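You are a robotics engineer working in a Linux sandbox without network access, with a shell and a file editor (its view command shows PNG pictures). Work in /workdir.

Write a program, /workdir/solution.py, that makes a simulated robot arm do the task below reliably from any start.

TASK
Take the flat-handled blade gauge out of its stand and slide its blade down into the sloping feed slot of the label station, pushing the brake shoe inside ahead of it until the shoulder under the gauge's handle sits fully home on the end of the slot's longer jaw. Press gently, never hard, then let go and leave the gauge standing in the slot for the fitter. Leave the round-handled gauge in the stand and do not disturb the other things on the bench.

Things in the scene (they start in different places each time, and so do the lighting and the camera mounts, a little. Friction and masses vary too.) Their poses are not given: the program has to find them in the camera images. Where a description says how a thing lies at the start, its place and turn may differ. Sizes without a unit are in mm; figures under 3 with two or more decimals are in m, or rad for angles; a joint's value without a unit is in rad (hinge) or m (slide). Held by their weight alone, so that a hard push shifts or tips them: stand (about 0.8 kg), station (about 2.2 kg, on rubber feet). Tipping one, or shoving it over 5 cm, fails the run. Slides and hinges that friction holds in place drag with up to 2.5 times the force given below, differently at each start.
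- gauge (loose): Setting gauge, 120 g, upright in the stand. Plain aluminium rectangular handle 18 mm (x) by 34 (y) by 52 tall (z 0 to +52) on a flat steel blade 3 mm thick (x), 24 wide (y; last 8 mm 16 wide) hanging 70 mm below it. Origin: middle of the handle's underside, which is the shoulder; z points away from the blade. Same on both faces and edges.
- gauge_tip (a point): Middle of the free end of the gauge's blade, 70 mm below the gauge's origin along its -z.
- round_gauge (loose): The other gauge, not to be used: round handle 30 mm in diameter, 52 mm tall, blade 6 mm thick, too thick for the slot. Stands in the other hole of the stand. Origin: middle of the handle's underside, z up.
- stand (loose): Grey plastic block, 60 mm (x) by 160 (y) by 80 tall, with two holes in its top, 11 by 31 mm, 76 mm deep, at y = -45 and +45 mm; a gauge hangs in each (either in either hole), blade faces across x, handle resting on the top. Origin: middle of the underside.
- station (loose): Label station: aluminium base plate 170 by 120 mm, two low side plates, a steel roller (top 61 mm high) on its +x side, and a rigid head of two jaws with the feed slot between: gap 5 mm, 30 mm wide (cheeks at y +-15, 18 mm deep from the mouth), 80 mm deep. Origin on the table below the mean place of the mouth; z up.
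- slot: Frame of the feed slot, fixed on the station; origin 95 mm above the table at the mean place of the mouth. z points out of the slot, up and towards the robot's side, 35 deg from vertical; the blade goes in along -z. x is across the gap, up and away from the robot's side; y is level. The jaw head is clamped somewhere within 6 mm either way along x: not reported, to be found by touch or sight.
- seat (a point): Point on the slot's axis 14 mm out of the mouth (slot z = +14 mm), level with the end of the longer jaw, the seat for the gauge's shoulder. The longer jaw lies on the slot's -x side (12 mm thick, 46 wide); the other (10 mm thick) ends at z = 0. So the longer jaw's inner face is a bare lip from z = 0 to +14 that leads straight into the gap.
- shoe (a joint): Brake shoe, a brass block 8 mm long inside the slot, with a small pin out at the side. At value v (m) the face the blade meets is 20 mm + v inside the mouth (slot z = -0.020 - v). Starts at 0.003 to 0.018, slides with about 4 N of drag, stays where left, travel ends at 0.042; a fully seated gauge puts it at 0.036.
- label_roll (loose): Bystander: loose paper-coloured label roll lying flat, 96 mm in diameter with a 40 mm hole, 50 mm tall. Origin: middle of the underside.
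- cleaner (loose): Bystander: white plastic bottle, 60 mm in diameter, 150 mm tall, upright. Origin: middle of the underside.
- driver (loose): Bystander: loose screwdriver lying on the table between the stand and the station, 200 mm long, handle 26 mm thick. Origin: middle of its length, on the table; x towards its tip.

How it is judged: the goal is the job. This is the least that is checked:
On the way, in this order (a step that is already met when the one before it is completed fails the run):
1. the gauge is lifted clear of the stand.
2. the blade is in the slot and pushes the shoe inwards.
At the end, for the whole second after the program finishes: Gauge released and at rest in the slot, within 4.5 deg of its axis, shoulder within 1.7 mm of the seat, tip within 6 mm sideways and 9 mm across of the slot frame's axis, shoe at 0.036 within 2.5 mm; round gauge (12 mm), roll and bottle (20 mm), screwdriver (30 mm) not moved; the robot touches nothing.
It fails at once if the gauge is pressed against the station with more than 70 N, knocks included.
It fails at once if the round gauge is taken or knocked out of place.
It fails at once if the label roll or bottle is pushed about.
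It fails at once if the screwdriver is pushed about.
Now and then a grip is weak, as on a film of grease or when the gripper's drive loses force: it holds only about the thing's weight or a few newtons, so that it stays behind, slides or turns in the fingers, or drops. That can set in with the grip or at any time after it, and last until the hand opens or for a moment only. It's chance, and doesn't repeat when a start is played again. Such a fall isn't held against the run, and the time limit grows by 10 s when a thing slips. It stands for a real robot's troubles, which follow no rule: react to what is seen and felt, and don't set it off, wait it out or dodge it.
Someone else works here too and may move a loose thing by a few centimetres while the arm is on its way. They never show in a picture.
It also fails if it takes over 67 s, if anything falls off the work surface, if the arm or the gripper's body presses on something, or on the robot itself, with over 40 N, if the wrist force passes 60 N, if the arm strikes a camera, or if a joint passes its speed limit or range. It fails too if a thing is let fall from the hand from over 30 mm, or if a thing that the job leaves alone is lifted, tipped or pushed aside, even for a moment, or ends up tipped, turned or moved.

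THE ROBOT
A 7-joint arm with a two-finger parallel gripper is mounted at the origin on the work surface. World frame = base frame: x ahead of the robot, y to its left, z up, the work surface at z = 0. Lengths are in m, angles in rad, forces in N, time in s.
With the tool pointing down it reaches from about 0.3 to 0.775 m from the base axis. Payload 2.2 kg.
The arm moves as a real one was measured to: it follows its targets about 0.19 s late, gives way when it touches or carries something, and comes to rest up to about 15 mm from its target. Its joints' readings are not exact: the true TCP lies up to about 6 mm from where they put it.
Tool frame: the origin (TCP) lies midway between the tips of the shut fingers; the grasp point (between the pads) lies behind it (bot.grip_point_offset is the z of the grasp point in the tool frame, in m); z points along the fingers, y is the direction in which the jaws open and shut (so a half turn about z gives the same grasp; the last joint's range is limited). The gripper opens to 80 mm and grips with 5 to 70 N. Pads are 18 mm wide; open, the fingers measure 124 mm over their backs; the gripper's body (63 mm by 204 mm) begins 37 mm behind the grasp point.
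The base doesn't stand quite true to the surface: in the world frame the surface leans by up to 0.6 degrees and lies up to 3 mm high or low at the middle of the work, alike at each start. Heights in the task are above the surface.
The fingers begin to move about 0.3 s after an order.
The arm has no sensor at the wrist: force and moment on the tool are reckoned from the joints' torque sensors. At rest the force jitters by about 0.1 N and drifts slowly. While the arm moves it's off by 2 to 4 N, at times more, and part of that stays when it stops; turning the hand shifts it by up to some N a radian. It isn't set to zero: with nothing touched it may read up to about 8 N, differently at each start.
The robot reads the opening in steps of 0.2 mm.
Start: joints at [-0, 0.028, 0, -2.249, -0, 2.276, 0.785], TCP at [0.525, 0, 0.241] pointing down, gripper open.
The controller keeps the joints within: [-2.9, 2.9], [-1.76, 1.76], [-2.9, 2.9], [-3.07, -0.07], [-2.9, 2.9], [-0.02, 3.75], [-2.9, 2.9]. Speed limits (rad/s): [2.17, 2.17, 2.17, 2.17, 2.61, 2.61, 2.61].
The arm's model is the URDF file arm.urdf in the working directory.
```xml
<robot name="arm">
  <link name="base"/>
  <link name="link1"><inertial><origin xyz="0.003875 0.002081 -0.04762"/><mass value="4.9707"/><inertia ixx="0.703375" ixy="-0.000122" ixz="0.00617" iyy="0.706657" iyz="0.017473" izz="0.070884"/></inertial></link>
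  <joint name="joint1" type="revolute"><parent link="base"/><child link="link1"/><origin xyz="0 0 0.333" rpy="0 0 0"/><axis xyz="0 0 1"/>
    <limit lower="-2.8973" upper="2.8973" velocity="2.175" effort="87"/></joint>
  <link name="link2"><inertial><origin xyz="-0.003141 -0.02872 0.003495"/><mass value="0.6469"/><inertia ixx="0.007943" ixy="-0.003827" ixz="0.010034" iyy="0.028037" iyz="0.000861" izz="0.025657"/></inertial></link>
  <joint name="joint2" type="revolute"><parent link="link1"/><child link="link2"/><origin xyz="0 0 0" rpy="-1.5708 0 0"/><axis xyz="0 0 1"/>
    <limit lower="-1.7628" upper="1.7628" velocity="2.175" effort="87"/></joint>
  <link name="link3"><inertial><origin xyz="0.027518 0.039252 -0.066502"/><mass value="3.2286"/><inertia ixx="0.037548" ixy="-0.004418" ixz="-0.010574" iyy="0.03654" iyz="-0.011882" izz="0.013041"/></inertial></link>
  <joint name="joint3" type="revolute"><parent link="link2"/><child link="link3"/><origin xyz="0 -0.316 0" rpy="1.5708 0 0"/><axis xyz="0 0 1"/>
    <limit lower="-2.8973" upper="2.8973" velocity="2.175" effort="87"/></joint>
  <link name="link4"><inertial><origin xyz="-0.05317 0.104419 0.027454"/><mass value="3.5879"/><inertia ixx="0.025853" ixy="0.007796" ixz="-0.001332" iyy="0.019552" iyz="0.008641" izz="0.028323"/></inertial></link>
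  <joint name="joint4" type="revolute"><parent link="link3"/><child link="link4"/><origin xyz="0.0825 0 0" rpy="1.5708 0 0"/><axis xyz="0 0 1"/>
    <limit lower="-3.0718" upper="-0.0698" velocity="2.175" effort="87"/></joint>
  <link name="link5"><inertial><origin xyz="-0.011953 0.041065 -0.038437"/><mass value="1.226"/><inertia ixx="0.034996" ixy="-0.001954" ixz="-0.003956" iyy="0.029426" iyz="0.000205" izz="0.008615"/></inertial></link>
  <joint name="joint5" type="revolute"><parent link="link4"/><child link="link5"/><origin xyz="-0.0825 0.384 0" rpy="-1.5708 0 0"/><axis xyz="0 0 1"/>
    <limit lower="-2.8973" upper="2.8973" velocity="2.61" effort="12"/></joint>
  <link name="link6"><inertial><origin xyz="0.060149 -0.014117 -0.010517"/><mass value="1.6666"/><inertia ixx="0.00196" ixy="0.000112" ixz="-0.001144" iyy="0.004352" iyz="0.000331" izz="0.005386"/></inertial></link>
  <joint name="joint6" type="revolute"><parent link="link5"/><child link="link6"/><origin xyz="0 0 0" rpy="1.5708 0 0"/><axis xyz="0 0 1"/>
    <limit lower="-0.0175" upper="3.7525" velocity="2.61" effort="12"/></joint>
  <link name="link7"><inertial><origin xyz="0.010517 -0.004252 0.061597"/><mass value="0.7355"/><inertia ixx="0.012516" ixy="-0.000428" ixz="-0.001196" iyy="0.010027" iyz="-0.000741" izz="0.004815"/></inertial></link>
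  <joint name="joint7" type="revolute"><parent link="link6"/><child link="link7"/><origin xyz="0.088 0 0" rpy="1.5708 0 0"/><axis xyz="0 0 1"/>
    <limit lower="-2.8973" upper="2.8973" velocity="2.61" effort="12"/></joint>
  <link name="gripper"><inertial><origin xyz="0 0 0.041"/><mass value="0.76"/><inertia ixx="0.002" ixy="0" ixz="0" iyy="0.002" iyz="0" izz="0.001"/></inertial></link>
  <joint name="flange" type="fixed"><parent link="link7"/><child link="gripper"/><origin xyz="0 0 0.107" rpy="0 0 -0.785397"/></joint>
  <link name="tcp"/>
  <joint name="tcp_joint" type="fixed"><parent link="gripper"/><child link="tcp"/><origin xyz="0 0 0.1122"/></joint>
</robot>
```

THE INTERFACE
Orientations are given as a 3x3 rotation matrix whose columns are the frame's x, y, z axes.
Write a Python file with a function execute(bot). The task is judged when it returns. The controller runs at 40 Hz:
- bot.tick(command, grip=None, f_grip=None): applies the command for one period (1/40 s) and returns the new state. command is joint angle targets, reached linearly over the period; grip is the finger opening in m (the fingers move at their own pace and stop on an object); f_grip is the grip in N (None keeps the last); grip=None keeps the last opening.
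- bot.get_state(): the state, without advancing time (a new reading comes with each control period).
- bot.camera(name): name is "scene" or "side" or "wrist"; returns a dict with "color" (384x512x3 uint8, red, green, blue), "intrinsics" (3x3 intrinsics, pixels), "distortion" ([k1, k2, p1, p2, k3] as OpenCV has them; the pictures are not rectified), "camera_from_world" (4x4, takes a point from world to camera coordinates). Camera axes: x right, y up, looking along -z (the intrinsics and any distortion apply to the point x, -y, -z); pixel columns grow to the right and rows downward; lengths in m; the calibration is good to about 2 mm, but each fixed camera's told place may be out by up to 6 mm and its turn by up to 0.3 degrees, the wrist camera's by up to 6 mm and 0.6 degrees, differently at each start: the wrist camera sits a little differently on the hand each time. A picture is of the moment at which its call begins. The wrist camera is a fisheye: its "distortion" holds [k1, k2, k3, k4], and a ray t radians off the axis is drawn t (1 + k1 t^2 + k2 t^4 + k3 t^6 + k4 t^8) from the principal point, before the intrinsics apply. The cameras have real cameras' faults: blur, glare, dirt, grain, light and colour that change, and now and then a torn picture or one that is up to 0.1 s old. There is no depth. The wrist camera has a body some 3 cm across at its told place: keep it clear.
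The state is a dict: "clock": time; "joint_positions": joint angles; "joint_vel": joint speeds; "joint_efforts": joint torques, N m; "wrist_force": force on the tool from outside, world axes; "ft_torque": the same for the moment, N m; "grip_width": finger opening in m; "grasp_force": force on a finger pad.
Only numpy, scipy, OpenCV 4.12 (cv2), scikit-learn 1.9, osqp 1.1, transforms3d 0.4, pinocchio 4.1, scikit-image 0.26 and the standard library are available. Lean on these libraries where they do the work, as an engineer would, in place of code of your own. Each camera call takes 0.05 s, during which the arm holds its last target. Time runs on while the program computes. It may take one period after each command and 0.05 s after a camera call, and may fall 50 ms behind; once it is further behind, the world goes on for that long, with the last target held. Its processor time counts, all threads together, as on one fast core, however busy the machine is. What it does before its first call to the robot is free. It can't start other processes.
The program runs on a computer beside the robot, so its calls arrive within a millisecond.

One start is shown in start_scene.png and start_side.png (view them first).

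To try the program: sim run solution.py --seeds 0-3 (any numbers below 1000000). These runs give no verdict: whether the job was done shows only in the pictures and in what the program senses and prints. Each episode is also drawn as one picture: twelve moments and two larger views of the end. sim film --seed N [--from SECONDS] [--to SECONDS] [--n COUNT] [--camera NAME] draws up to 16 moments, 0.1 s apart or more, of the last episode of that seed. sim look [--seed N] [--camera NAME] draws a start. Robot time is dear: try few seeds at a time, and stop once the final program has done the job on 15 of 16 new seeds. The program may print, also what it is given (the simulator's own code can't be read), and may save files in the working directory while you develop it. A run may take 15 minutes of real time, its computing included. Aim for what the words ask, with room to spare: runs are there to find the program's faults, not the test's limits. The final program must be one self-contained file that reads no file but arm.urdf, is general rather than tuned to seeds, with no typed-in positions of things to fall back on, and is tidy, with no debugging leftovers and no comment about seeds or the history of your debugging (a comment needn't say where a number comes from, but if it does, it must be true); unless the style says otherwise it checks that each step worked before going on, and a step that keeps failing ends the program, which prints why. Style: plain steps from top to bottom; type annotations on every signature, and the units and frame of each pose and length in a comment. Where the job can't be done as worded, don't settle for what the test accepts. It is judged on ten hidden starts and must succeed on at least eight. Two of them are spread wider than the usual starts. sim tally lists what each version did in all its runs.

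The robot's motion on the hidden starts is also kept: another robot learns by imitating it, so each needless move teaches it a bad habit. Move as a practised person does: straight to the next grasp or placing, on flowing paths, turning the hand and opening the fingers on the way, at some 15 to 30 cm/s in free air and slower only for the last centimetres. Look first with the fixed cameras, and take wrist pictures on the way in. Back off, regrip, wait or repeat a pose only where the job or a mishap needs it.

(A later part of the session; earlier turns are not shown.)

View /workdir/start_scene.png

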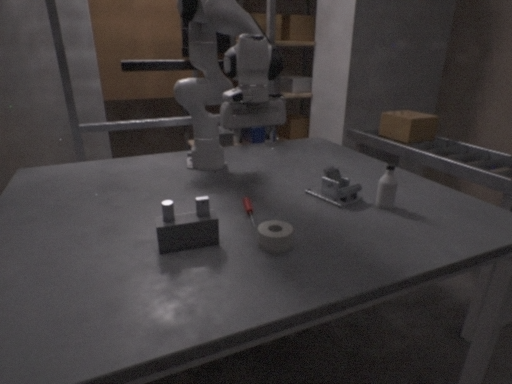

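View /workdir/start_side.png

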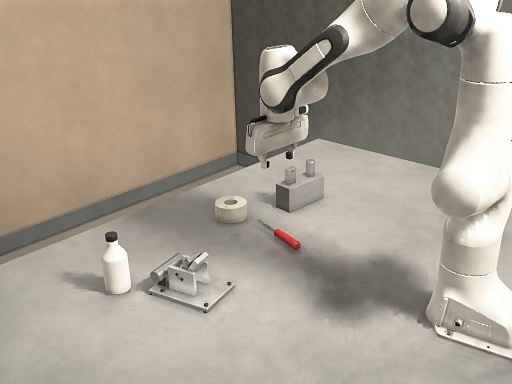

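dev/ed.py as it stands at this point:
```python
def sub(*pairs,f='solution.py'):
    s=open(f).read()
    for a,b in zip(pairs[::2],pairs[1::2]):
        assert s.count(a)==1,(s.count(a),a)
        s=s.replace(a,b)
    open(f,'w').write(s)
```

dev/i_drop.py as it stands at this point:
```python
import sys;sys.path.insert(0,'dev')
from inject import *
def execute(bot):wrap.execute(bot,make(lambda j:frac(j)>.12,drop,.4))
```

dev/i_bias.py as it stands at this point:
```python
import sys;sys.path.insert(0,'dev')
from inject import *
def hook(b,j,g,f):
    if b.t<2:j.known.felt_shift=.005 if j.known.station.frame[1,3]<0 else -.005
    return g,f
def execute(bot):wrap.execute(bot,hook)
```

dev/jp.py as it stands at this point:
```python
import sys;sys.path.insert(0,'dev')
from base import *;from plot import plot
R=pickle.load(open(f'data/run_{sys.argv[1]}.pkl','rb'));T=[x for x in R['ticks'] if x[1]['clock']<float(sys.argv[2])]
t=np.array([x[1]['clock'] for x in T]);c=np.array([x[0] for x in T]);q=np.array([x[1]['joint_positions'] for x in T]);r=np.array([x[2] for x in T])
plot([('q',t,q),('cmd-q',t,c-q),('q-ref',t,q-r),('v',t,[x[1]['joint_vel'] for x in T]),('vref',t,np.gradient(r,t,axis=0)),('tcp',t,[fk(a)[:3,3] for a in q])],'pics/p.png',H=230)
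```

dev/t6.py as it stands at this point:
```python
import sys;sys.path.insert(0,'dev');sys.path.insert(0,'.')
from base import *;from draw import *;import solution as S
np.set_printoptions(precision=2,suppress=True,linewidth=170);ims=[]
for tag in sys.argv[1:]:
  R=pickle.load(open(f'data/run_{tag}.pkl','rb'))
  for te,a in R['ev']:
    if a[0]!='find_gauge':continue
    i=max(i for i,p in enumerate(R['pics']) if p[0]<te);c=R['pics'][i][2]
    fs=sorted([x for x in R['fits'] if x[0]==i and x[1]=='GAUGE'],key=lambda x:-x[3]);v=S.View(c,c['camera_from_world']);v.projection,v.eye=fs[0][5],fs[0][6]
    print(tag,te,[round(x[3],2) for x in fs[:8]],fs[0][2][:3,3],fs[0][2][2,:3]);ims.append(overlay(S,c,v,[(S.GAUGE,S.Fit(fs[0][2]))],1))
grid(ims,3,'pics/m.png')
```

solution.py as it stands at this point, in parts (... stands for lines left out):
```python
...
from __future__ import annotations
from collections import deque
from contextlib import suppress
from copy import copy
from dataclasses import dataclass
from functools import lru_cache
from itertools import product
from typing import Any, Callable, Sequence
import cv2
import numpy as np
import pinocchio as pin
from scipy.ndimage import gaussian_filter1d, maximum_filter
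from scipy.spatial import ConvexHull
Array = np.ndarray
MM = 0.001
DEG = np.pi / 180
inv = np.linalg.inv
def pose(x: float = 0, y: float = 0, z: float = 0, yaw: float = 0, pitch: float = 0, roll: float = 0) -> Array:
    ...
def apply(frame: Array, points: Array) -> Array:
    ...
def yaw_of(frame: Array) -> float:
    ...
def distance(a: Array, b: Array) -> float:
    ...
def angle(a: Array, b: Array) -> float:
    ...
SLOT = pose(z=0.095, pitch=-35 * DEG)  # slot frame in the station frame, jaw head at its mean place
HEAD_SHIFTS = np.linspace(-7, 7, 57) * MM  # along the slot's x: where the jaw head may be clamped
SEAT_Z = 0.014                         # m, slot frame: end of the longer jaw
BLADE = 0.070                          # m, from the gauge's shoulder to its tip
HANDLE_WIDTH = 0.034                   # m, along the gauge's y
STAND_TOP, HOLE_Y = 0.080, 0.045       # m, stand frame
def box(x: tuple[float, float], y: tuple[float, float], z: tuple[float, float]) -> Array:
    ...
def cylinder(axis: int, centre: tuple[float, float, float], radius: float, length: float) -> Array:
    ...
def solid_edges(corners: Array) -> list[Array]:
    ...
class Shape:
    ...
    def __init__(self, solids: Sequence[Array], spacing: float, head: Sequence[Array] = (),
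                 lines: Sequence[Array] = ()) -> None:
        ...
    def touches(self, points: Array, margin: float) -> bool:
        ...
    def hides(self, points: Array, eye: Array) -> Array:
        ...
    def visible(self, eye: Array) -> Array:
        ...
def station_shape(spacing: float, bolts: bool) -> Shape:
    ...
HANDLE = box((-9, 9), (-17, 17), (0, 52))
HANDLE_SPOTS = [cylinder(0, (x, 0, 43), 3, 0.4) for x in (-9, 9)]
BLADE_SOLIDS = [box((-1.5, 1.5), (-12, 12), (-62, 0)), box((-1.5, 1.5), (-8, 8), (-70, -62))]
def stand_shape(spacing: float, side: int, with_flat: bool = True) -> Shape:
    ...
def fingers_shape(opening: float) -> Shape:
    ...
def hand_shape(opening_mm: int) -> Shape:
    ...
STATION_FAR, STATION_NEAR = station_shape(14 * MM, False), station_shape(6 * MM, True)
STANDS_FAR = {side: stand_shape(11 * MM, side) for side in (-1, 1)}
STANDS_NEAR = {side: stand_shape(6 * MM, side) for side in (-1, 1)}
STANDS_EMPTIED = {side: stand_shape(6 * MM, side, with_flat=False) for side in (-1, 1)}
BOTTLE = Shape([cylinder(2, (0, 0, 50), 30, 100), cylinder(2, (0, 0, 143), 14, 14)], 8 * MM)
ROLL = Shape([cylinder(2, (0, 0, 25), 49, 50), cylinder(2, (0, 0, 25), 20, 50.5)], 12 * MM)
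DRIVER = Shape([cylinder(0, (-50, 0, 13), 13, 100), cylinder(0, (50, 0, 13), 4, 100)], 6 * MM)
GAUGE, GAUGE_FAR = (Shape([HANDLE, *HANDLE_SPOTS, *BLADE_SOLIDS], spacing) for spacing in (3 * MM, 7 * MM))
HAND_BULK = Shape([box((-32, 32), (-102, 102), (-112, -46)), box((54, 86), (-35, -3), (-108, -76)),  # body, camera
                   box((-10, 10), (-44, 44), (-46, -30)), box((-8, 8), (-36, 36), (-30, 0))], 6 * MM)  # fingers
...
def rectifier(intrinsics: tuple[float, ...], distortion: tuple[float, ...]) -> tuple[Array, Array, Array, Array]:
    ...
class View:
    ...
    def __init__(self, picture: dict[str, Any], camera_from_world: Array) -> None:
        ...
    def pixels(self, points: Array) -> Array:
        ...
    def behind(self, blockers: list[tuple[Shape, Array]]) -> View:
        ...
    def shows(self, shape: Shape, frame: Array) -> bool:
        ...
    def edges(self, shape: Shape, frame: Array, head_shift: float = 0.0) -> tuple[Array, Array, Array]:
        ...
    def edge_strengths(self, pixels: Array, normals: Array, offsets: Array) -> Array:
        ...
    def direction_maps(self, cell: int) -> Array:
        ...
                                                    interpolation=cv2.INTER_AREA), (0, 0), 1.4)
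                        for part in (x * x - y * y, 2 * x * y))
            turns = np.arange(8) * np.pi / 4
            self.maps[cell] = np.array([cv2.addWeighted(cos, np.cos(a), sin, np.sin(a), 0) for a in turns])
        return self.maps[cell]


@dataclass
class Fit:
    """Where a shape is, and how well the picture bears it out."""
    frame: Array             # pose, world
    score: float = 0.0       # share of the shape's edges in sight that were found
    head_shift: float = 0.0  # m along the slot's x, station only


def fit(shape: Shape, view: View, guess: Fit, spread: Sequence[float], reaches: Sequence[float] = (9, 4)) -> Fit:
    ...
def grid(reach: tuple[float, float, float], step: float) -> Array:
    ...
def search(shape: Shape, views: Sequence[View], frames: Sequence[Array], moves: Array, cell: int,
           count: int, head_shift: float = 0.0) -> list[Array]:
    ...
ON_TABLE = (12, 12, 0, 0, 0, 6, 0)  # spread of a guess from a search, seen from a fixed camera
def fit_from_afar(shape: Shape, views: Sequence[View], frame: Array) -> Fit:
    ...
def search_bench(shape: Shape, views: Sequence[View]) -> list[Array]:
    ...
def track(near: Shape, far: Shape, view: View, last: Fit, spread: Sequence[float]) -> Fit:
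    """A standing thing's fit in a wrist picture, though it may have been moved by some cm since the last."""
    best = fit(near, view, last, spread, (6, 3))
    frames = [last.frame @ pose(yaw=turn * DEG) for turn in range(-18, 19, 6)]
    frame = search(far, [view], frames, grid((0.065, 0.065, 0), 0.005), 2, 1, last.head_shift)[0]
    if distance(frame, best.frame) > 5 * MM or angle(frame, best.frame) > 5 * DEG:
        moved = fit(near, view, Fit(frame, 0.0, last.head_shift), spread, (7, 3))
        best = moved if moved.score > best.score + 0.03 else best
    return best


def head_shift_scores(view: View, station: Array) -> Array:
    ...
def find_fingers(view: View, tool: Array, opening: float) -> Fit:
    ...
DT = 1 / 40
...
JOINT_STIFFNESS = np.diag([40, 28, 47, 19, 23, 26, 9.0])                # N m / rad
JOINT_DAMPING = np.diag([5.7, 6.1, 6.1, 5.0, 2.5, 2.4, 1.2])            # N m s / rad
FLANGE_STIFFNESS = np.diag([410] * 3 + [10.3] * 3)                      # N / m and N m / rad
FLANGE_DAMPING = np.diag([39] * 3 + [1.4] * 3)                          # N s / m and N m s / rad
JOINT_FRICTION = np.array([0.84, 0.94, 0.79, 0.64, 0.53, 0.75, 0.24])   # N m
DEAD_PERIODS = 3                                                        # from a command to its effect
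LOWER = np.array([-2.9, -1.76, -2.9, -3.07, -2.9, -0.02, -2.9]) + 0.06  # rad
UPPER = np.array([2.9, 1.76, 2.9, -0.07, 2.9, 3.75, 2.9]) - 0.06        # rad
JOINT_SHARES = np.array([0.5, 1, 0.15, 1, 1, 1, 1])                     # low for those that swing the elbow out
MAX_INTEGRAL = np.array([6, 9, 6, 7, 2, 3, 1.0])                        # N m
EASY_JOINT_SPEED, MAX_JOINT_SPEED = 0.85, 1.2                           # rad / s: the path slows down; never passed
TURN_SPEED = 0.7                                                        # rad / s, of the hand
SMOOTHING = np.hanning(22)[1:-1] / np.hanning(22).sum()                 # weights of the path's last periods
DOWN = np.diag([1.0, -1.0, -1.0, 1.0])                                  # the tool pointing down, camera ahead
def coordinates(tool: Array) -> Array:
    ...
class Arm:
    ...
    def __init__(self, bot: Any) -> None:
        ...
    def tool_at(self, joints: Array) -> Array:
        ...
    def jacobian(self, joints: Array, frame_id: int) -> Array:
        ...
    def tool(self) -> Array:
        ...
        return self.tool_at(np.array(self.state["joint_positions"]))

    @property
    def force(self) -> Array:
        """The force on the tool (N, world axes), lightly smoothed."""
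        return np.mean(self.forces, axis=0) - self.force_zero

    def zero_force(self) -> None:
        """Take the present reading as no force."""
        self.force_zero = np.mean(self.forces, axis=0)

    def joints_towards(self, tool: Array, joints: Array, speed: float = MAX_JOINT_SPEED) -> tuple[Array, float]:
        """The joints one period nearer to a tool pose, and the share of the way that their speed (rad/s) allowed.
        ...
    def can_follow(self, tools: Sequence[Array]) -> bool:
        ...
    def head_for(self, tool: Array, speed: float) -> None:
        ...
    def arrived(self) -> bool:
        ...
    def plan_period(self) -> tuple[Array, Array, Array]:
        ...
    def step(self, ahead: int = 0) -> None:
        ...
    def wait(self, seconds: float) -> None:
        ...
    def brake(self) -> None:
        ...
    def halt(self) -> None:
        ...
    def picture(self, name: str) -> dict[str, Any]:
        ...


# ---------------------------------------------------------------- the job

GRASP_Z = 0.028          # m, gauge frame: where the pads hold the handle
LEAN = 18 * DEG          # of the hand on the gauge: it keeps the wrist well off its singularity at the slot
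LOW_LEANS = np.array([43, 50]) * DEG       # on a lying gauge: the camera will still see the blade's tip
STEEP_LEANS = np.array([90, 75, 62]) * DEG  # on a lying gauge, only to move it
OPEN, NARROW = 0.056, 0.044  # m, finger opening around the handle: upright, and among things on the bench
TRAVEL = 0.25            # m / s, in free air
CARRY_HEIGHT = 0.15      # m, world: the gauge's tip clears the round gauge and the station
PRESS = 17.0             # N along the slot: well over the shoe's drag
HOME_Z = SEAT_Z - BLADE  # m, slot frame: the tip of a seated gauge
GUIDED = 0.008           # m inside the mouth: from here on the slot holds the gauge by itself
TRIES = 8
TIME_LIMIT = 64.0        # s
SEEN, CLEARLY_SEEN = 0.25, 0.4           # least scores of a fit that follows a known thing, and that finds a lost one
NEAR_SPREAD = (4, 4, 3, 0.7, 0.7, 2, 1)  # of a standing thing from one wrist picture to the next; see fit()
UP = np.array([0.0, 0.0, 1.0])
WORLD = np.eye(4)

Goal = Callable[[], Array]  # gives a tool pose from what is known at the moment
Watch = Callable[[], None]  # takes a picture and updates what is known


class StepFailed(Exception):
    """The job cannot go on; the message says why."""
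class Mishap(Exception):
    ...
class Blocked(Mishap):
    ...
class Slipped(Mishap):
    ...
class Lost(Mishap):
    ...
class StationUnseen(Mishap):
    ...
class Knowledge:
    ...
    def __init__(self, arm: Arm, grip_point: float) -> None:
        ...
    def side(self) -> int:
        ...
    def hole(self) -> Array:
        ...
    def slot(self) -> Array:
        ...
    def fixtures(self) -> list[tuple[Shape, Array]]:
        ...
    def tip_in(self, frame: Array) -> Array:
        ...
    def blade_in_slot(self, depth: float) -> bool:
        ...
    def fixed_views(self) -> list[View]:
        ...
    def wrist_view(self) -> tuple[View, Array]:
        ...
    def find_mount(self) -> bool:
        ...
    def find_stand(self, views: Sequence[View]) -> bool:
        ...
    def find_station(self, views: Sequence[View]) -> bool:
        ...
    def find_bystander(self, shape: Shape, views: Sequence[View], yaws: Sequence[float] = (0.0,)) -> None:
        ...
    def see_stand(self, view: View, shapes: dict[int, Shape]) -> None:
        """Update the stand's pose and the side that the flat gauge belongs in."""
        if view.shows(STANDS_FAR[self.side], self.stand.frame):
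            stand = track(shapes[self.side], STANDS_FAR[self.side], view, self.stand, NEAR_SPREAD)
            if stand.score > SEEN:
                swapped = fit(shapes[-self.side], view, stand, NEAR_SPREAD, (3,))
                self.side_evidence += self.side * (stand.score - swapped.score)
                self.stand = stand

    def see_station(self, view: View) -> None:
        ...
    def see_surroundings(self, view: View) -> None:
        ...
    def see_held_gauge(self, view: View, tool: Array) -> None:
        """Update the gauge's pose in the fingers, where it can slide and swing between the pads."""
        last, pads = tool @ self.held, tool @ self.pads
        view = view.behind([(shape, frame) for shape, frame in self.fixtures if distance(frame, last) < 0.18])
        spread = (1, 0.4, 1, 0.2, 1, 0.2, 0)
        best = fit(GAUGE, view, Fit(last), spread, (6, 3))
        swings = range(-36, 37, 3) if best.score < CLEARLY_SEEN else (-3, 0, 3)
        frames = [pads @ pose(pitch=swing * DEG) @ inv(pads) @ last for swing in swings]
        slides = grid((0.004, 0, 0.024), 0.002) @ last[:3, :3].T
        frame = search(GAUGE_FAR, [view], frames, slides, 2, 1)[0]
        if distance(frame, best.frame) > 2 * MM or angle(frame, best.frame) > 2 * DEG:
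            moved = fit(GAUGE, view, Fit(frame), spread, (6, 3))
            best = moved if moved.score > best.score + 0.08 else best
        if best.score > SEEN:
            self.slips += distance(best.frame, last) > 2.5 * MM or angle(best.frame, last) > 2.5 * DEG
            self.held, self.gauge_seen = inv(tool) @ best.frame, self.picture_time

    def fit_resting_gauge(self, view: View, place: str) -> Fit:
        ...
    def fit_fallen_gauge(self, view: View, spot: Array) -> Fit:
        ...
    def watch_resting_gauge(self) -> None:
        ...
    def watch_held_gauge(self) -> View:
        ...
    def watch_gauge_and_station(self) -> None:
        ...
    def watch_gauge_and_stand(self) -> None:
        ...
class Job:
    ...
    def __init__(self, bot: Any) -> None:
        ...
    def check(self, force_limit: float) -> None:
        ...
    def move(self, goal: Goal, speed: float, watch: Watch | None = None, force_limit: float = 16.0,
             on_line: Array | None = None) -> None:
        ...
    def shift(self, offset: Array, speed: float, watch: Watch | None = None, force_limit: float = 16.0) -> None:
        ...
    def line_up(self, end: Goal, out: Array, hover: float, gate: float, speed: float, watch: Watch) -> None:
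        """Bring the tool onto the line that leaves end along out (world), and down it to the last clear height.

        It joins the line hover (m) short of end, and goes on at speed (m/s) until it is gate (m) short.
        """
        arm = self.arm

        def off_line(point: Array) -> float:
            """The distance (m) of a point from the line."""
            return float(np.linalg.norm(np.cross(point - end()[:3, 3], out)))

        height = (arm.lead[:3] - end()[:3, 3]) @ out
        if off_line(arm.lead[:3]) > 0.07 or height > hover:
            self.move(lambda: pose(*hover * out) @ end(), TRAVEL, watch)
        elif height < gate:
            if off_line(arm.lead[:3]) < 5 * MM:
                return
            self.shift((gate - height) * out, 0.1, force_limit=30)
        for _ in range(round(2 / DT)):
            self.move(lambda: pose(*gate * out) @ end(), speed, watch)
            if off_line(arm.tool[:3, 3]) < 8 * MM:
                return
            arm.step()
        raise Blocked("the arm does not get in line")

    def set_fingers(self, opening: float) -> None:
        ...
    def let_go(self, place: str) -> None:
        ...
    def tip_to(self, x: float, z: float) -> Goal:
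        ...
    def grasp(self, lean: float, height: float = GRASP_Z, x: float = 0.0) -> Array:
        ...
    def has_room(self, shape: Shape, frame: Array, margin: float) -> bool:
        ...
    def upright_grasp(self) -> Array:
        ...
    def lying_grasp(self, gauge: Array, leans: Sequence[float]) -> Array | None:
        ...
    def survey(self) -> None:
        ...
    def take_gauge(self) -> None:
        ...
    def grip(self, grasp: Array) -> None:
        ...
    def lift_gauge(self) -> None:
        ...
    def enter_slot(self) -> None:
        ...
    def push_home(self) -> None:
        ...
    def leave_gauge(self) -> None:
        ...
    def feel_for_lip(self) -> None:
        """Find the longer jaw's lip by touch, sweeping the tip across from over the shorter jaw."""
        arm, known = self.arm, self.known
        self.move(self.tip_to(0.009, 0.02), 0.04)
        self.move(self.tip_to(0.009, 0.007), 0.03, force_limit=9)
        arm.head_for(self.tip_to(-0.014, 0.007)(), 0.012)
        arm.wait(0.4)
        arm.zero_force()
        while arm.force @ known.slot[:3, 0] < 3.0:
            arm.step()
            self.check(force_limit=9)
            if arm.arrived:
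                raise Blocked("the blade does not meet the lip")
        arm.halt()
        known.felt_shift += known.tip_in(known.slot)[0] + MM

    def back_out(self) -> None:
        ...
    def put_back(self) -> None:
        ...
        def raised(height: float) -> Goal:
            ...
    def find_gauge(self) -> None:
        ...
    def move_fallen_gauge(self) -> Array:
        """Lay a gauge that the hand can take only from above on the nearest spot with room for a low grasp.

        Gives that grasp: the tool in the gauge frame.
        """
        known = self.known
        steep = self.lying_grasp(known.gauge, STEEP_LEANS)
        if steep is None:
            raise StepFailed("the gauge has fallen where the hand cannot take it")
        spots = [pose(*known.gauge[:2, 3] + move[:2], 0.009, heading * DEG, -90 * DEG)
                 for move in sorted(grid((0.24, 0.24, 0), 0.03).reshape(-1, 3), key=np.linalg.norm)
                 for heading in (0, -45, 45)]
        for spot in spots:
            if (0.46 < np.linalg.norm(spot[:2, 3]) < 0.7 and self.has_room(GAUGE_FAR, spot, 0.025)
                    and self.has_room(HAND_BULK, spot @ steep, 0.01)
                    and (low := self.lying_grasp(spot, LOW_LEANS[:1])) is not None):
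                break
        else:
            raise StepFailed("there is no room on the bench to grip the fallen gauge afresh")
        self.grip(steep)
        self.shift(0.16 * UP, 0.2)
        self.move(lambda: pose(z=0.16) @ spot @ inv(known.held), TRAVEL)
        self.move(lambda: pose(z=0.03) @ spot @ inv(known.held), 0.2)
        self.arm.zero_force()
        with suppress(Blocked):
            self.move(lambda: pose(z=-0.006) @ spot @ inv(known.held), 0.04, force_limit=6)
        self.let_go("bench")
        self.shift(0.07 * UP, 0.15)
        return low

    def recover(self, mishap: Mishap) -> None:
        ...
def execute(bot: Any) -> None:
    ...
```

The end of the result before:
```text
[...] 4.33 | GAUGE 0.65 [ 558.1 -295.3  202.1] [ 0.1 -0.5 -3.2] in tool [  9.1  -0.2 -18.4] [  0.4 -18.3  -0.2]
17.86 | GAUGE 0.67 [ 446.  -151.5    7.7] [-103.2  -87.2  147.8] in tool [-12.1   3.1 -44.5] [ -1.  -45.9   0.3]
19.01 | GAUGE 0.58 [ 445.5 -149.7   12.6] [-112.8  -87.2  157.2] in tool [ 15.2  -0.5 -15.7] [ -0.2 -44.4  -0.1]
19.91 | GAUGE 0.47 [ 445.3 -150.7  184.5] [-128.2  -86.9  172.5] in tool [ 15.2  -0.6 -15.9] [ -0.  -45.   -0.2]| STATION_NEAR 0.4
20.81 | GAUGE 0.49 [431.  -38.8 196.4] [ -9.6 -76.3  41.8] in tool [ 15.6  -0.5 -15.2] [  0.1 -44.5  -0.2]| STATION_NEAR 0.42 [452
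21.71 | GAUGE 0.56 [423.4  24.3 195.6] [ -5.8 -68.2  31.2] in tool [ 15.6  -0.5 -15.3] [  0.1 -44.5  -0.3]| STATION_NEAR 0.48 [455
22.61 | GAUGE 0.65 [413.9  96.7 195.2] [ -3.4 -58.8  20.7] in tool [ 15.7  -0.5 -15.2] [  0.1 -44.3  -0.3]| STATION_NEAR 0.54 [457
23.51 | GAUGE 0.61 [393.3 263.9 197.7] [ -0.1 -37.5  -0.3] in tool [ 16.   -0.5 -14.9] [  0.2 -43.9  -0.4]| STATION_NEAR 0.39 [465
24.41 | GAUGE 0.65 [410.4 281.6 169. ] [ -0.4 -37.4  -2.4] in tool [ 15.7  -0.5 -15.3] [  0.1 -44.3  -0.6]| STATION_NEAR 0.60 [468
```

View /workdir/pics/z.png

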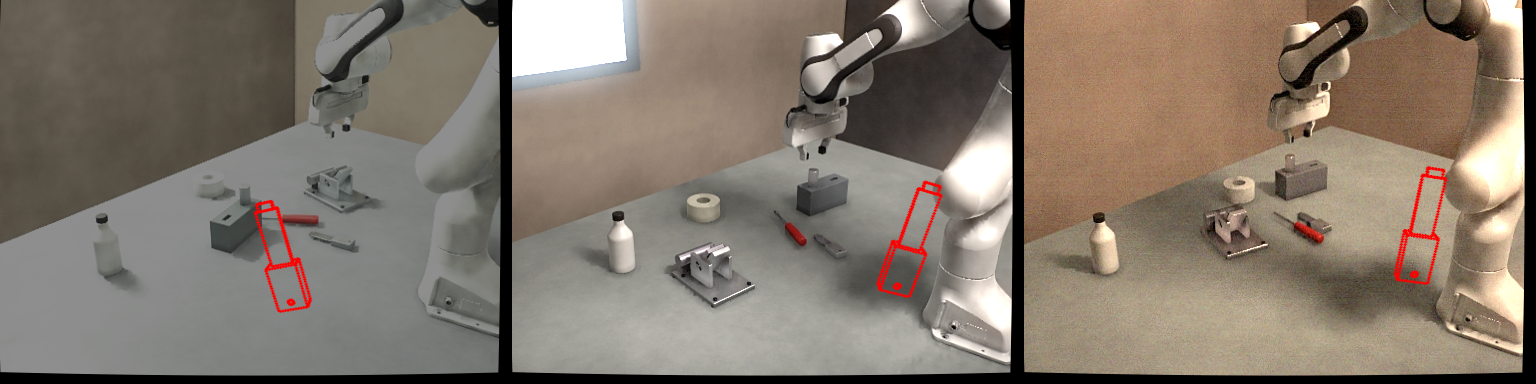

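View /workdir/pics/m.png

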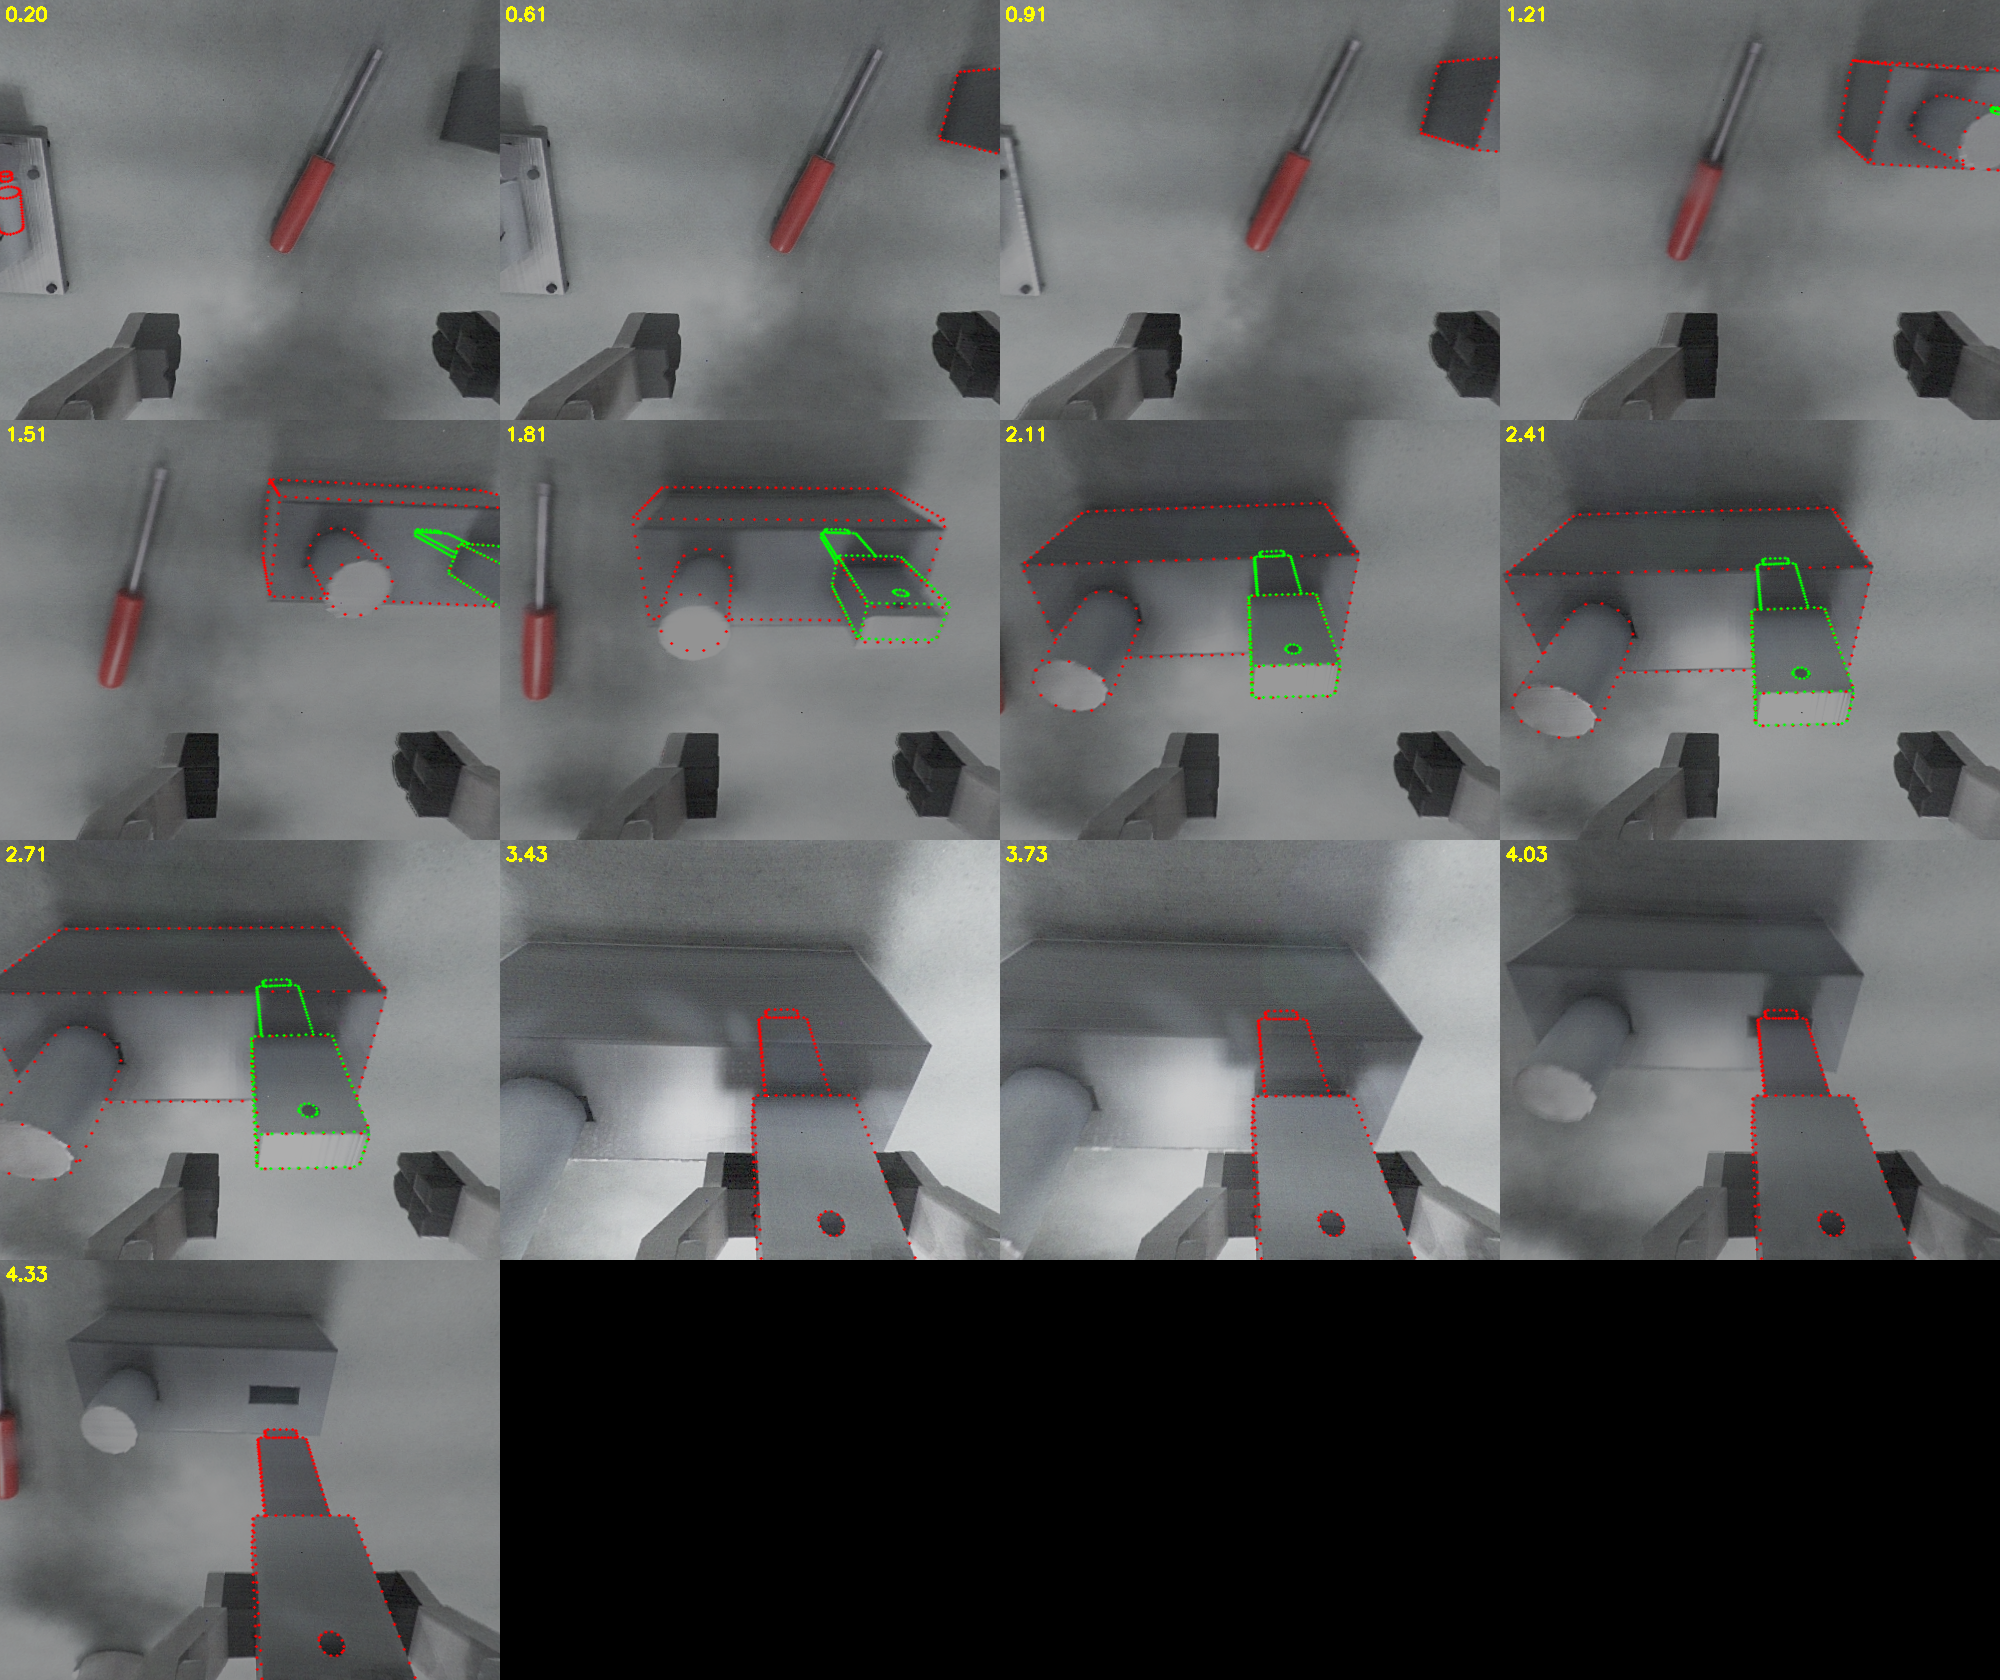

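```bash
cd /workdir; python3 - <<'E'
import sys;sys.path.insert(0,'dev')
from ed import sub
s=open('solution.py').read()
def between(a,b):
    i=s.index(a);return s[i:s.index(b,i)]
sub("""    best = fit(near, view, last, spread, (6, 3))""","""    best = fit(near, view, last, spread, (8, 3))""",
"if distance(frame, best.frame) > 5 * MM or angle(frame, best.frame) > 5 * DEG:","if best.score < CLEARLY_SEEN or distance(frame, best.frame) > 5 * MM or angle(frame, best.frame) > 5 * DEG:",
"spread, (7, 3))","spread, (8, 3))",
between("SEEN, CLEARLY_SEEN =","NEAR_SPREAD"),"",
"@dataclass\nclass Fit:","SEEN, CLEARLY_SEEN = 0.25, 0.4  # least scores of a fit that follows a known thing, and that finds a lost one\n\n\n@dataclass\nclass Fit:",
between("        spread = (1, 0.4, 1, 0.2, 1, 0.2, 0)","            self.slips +="),'''        best = fit(GAUGE, view, Fit(last), (1, 0.4, 1, 0.3, 1, 0.3, 0), (6, 3))
        doubtful = best.score < CLEARLY_SEEN
        swings, skews = (range(-33, 34, 3), (-3, 0, 3)) if doubtful else ((-3, 0, 3), (0,))  # deg
        frames = [pads @ pose(pitch=swing * DEG) @ inv(pads) @ last @ pose(roll=skew * DEG)
                  for swing in swings for skew in skews]
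        frame = search(GAUGE_FAR, [view], frames, grid((0.004, 0, 0.024), 0.002) @ last[:3, :3].T, 2, 1)[0]
        if doubtful or distance(frame, best.frame) > 2 * MM or angle(frame, best.frame) > 2 * DEG:
            moved = fit(GAUGE, view, Fit(frame), (2, 1, 2, 2, 2, 2, 0), (8, 3))
            best = moved if moved.score > best.score + 0.08 else best
        if best.score > SEEN:
''',
"                self.side_evidence += self.side * (stand.score - swapped.score)\n","""                if abs(stand.score - swapped.score) > 0.04:
                    self.side_evidence += self.side * (stand.score - swapped.score)
""",
"if off_line(arm.tool[:3, 3]) < 8 * MM:","if off_line(arm.tool[:3, 3]) < 8 * MM and angle(arm.tool, end()) < 4 * DEG:",
"if off_line(arm.lead[:3]) > 0.07 or height > hover:","if off_line(arm.lead[:3]) > 0.07 or height > hover or angle(arm.tool, end()) > 25 * DEG:",
"[90, 75, 62]","[90, 75, 105, 120]",
"        self.shift(0.07 * UP, 0.15)\n        return low","        self.shift(0.15 * UP, 0.2)\n        return low",
"self.tip_to(-0.014, 0.007)","self.tip_to(-0.02, 0.007)",
"""        while arm.force @ known.slot[:3, 0] < 3.0:
""","""        while arm.force @ known.slot[:3, 0] < 3.5 and arm.lag @ known.slot[:3, 0] < 3 * MM:
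""",
"    def zero_force(",'''    @property
    def lag(self) -> Array:
        """How far (m, world axes) the tool is from where the path should have it by now."""
        return (self.tool - self.tool_at(self.planned[0]))[:3, 3]

    def zero_force(''')
E
sed -i 's/frac(j)>.12/frac(j)>.3/' dev/i_drop.py; sim run dev/i_drop.py --seeds 5,7,11,12 | grep -v drawn; sim run dev/i_bias.py --seeds 9
```

```text
seed 5: ran (15.21 s, 1.71 s of it while the program computed)
  peaks (forces smoothed over 0.04 s; joint_speed as a share of its limit): {'wrist_N': 2.51, 'joint_speed': 0.46}
  printed:
    [4.9] INJECT
    [5.7] Mishap: the gauge is slipping in the fingers.
    [5.8] Mishap: the gauge left the fingers.
    [9.8] find_gauge bench
    [13.3] Mishap: the aim has shifted.
    [13.9] Stopped: the gauge has fallen where the hand cannot take it.
    log 6006
seed 7: ran (9.47 s, 0.65 s of it while the program computed)
  peaks (forces smoothed over 0.04 s; joint_speed as a share of its limit): {'wrist_N': 2.87, 'joint_speed': 0.45}
  printed:
    [4.3] INJECT
    [5.0] Mishap: the gauge is slipping in the fingers.
    [5.2] Mishap: the gauge left the fingers.
    [7.2] find_gauge bench
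    [8.2] Stopped: the gauge has fallen where the hand cannot take it.
    log ceca
seed 11: ran (25.7 s, 0.78 s of it while the program computed)
  peaks (forces smoothed over 0.04 s; joint_speed as a share of its limit): {'wrist_N': 19.05, 'joint_speed': 0.37}
  printed:
    [4.3] INJECT
    [5.1] Mishap: the gauge is slipping in the fingers.
    [5.2] Mishap: the gauge left the fingers.
    [7.6] find_gauge bench
    [22.8] push_home shoulder [ 0.   0.5 13.9] rpy [ 0.1 -0.3 -0. ] slips 0
    [24.3] leave_gauge shoulder [-1.3  0.6 14.3] rpy [-0.5 -0.2  0.1] slips 0
    [24.3] The gauge stands seated in the slot.
    log 855c
seed 12: ran (35.78 s, 0.88 s of it while the program computed)
  peaks (forces smoothed over 0.04 s; joint_speed as a share of its limit): {'wrist_N': 22.41, 'joint_speed': 0.45}
  printed:
    [4.6] INJECT
    [5.4] Mishap: the gauge is slipping in the fingers.
    [5.5] Mishap: the gauge left the fingers.
    [7.6] find_gauge bench
    [32.9] push_home shoulder [-0.2  0.1 13.7] rpy [ 0.  -0.5  0. ] slips 1
    [34.4] leave_gauge shoulder [-1.4  0.3 14.1] rpy [-0.2 -0.1  0.1] slips 1
    [34.4] The gauge stands seated in the slot.
    log dc10
4 run
seed 9: ran (20.1 s, 0.6 s of it while the program computed)
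  peaks (forces smoothed over 0.04 s; joint_speed as a share of its limit): {'wrist_N': 17.74, 'joint_speed': 0.38}; upsets: ['station was moved 22 mm at 8.7 s']
  printed:
    [3.2] Mishap: the gauge left the fingers.
    [4.0] find_gauge stand
    [9.0] Mishap: the aim has shifted.
    [11.2] Mishap: the way is blocked.
    [17.2] push_home shoulder [-1.  -0.7 14.1] rpy [-0.1  0.2 -0.1] slips 0
    [18.7] leave_gauge shoulder [-1.4 -0.4 14.1] rpy [ 0.3  0.2 -0.1] slips 0
    [18.7] The gauge stands seated in the slot.
    log 6530
seed 9 drawn, picture: /workdir/pics/film_45_9.png
1 run
```

```bash
cd /workdir; sed -i "s/if p\[0\]<te)/if p[0]<te and p[1]=='wrist')/; s/if x\[0\]==i and x\[1\]=='GAUGE'/if i<=x[0]<=i+4 and x[1]=='GAUGE'/" dev/t6.py; python3 dev/t6.py 6006 ceca 855c dc10 6530; python3 dev/jp.py 6530 5 ; python3 - <<'E'
import pickle
R=pickle.load(open('data/run_6530.pkl','rb'))
print([(round(x[1]['clock'],2),round(x[1]['grip_width']*1e3,1),round(x[1]['grasp_force'],1)) for x in R['ticks'] if 2.3<x[1]['clock']<3.4])
E
```

View /workdir/pics/m.png

```text
6006 9.8167 [0.51, 0.5, 0.44, 0.44, 0.43, 0.43, 0.42, 0.41] [ 0.56 -0.19  0.02] [0.97 0.03 0.25]
ceca 7.1917 [0.64, 0.56, 0.54, 0.54, 0.31, 0.29, 0.27, 0.26] [ 0.38 -0.15  0.01] [ 0.99  0.12 -0.02]
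855c 7.6167 [0.66, 0.4, 0.25, 0.25, 0.24, 0.23, 0.23, 0.16] [0.46 0.12 0.01] [ 1.   -0.01 -0.03]
dc10 7.625 [0.71, 0.55, 0.5, 0.39, 0.36, 0.29, 0.28, 0.25] [ 0.31 -0.    0.  ] [ 1.    0.02 -0.02]
6530 4.05 [0.66, 0.63, 0.6, 0.6, 0.56, 0.53] [0.5  0.05 0.08] [-0.   -0.01  1.  ]
[(2.33, 56.0, 0.0), (2.35, 56.0, 0.0), (2.38, 56.0, 0.0), (2.4, 55.4, 0.0), (2.42, 53.8, 0.0), (2.45, 51.9, 0.0), (2.48, 49.9, 0.0), (2.5, 47.5, 0.0), (2.52, 45.1, 0.0), (2.55, 42.7, 0.0), (2.58, 40.3, 0.0), (2.6, 37.7, 0.8), (2.62, 35.3, 0.1), (2.65, 33.6, 60.0), (2.67, 33.6, 60.0), (2.75, 33.6, 60.0), (2.77, 33.6, 60.0), (2.8, 33.6, 60.0), (2.83, 33.8, 33.7), (2.85, 34.0, 16.3), (2.88, 34.0, 12.3), (2.9, 34.0, 11.2), (2.92, 34.0, 10.8), (2.95, 34.0, 10.7), (2.98, 34.0, 10.7), (3.05, 34.0, 10.6), (3.08, 34.0, 10.6), (3.1, 33.8, 10.6), (3.12, 33.8, 10.6), (3.15, 33.1, 10.5), (3.17, 28.1, 0.0), (3.2, 23.1, 0.0), (3.23, 18.1, 0.0), (3.25, 13.3, 0.0), (3.27, 8.3, 0.0), (3.3, 4.8, 0.0), (3.33, 2.8, 0.0), (3.35, 1.7, 0.0), (3.38, 1.1, 0.0)]
```

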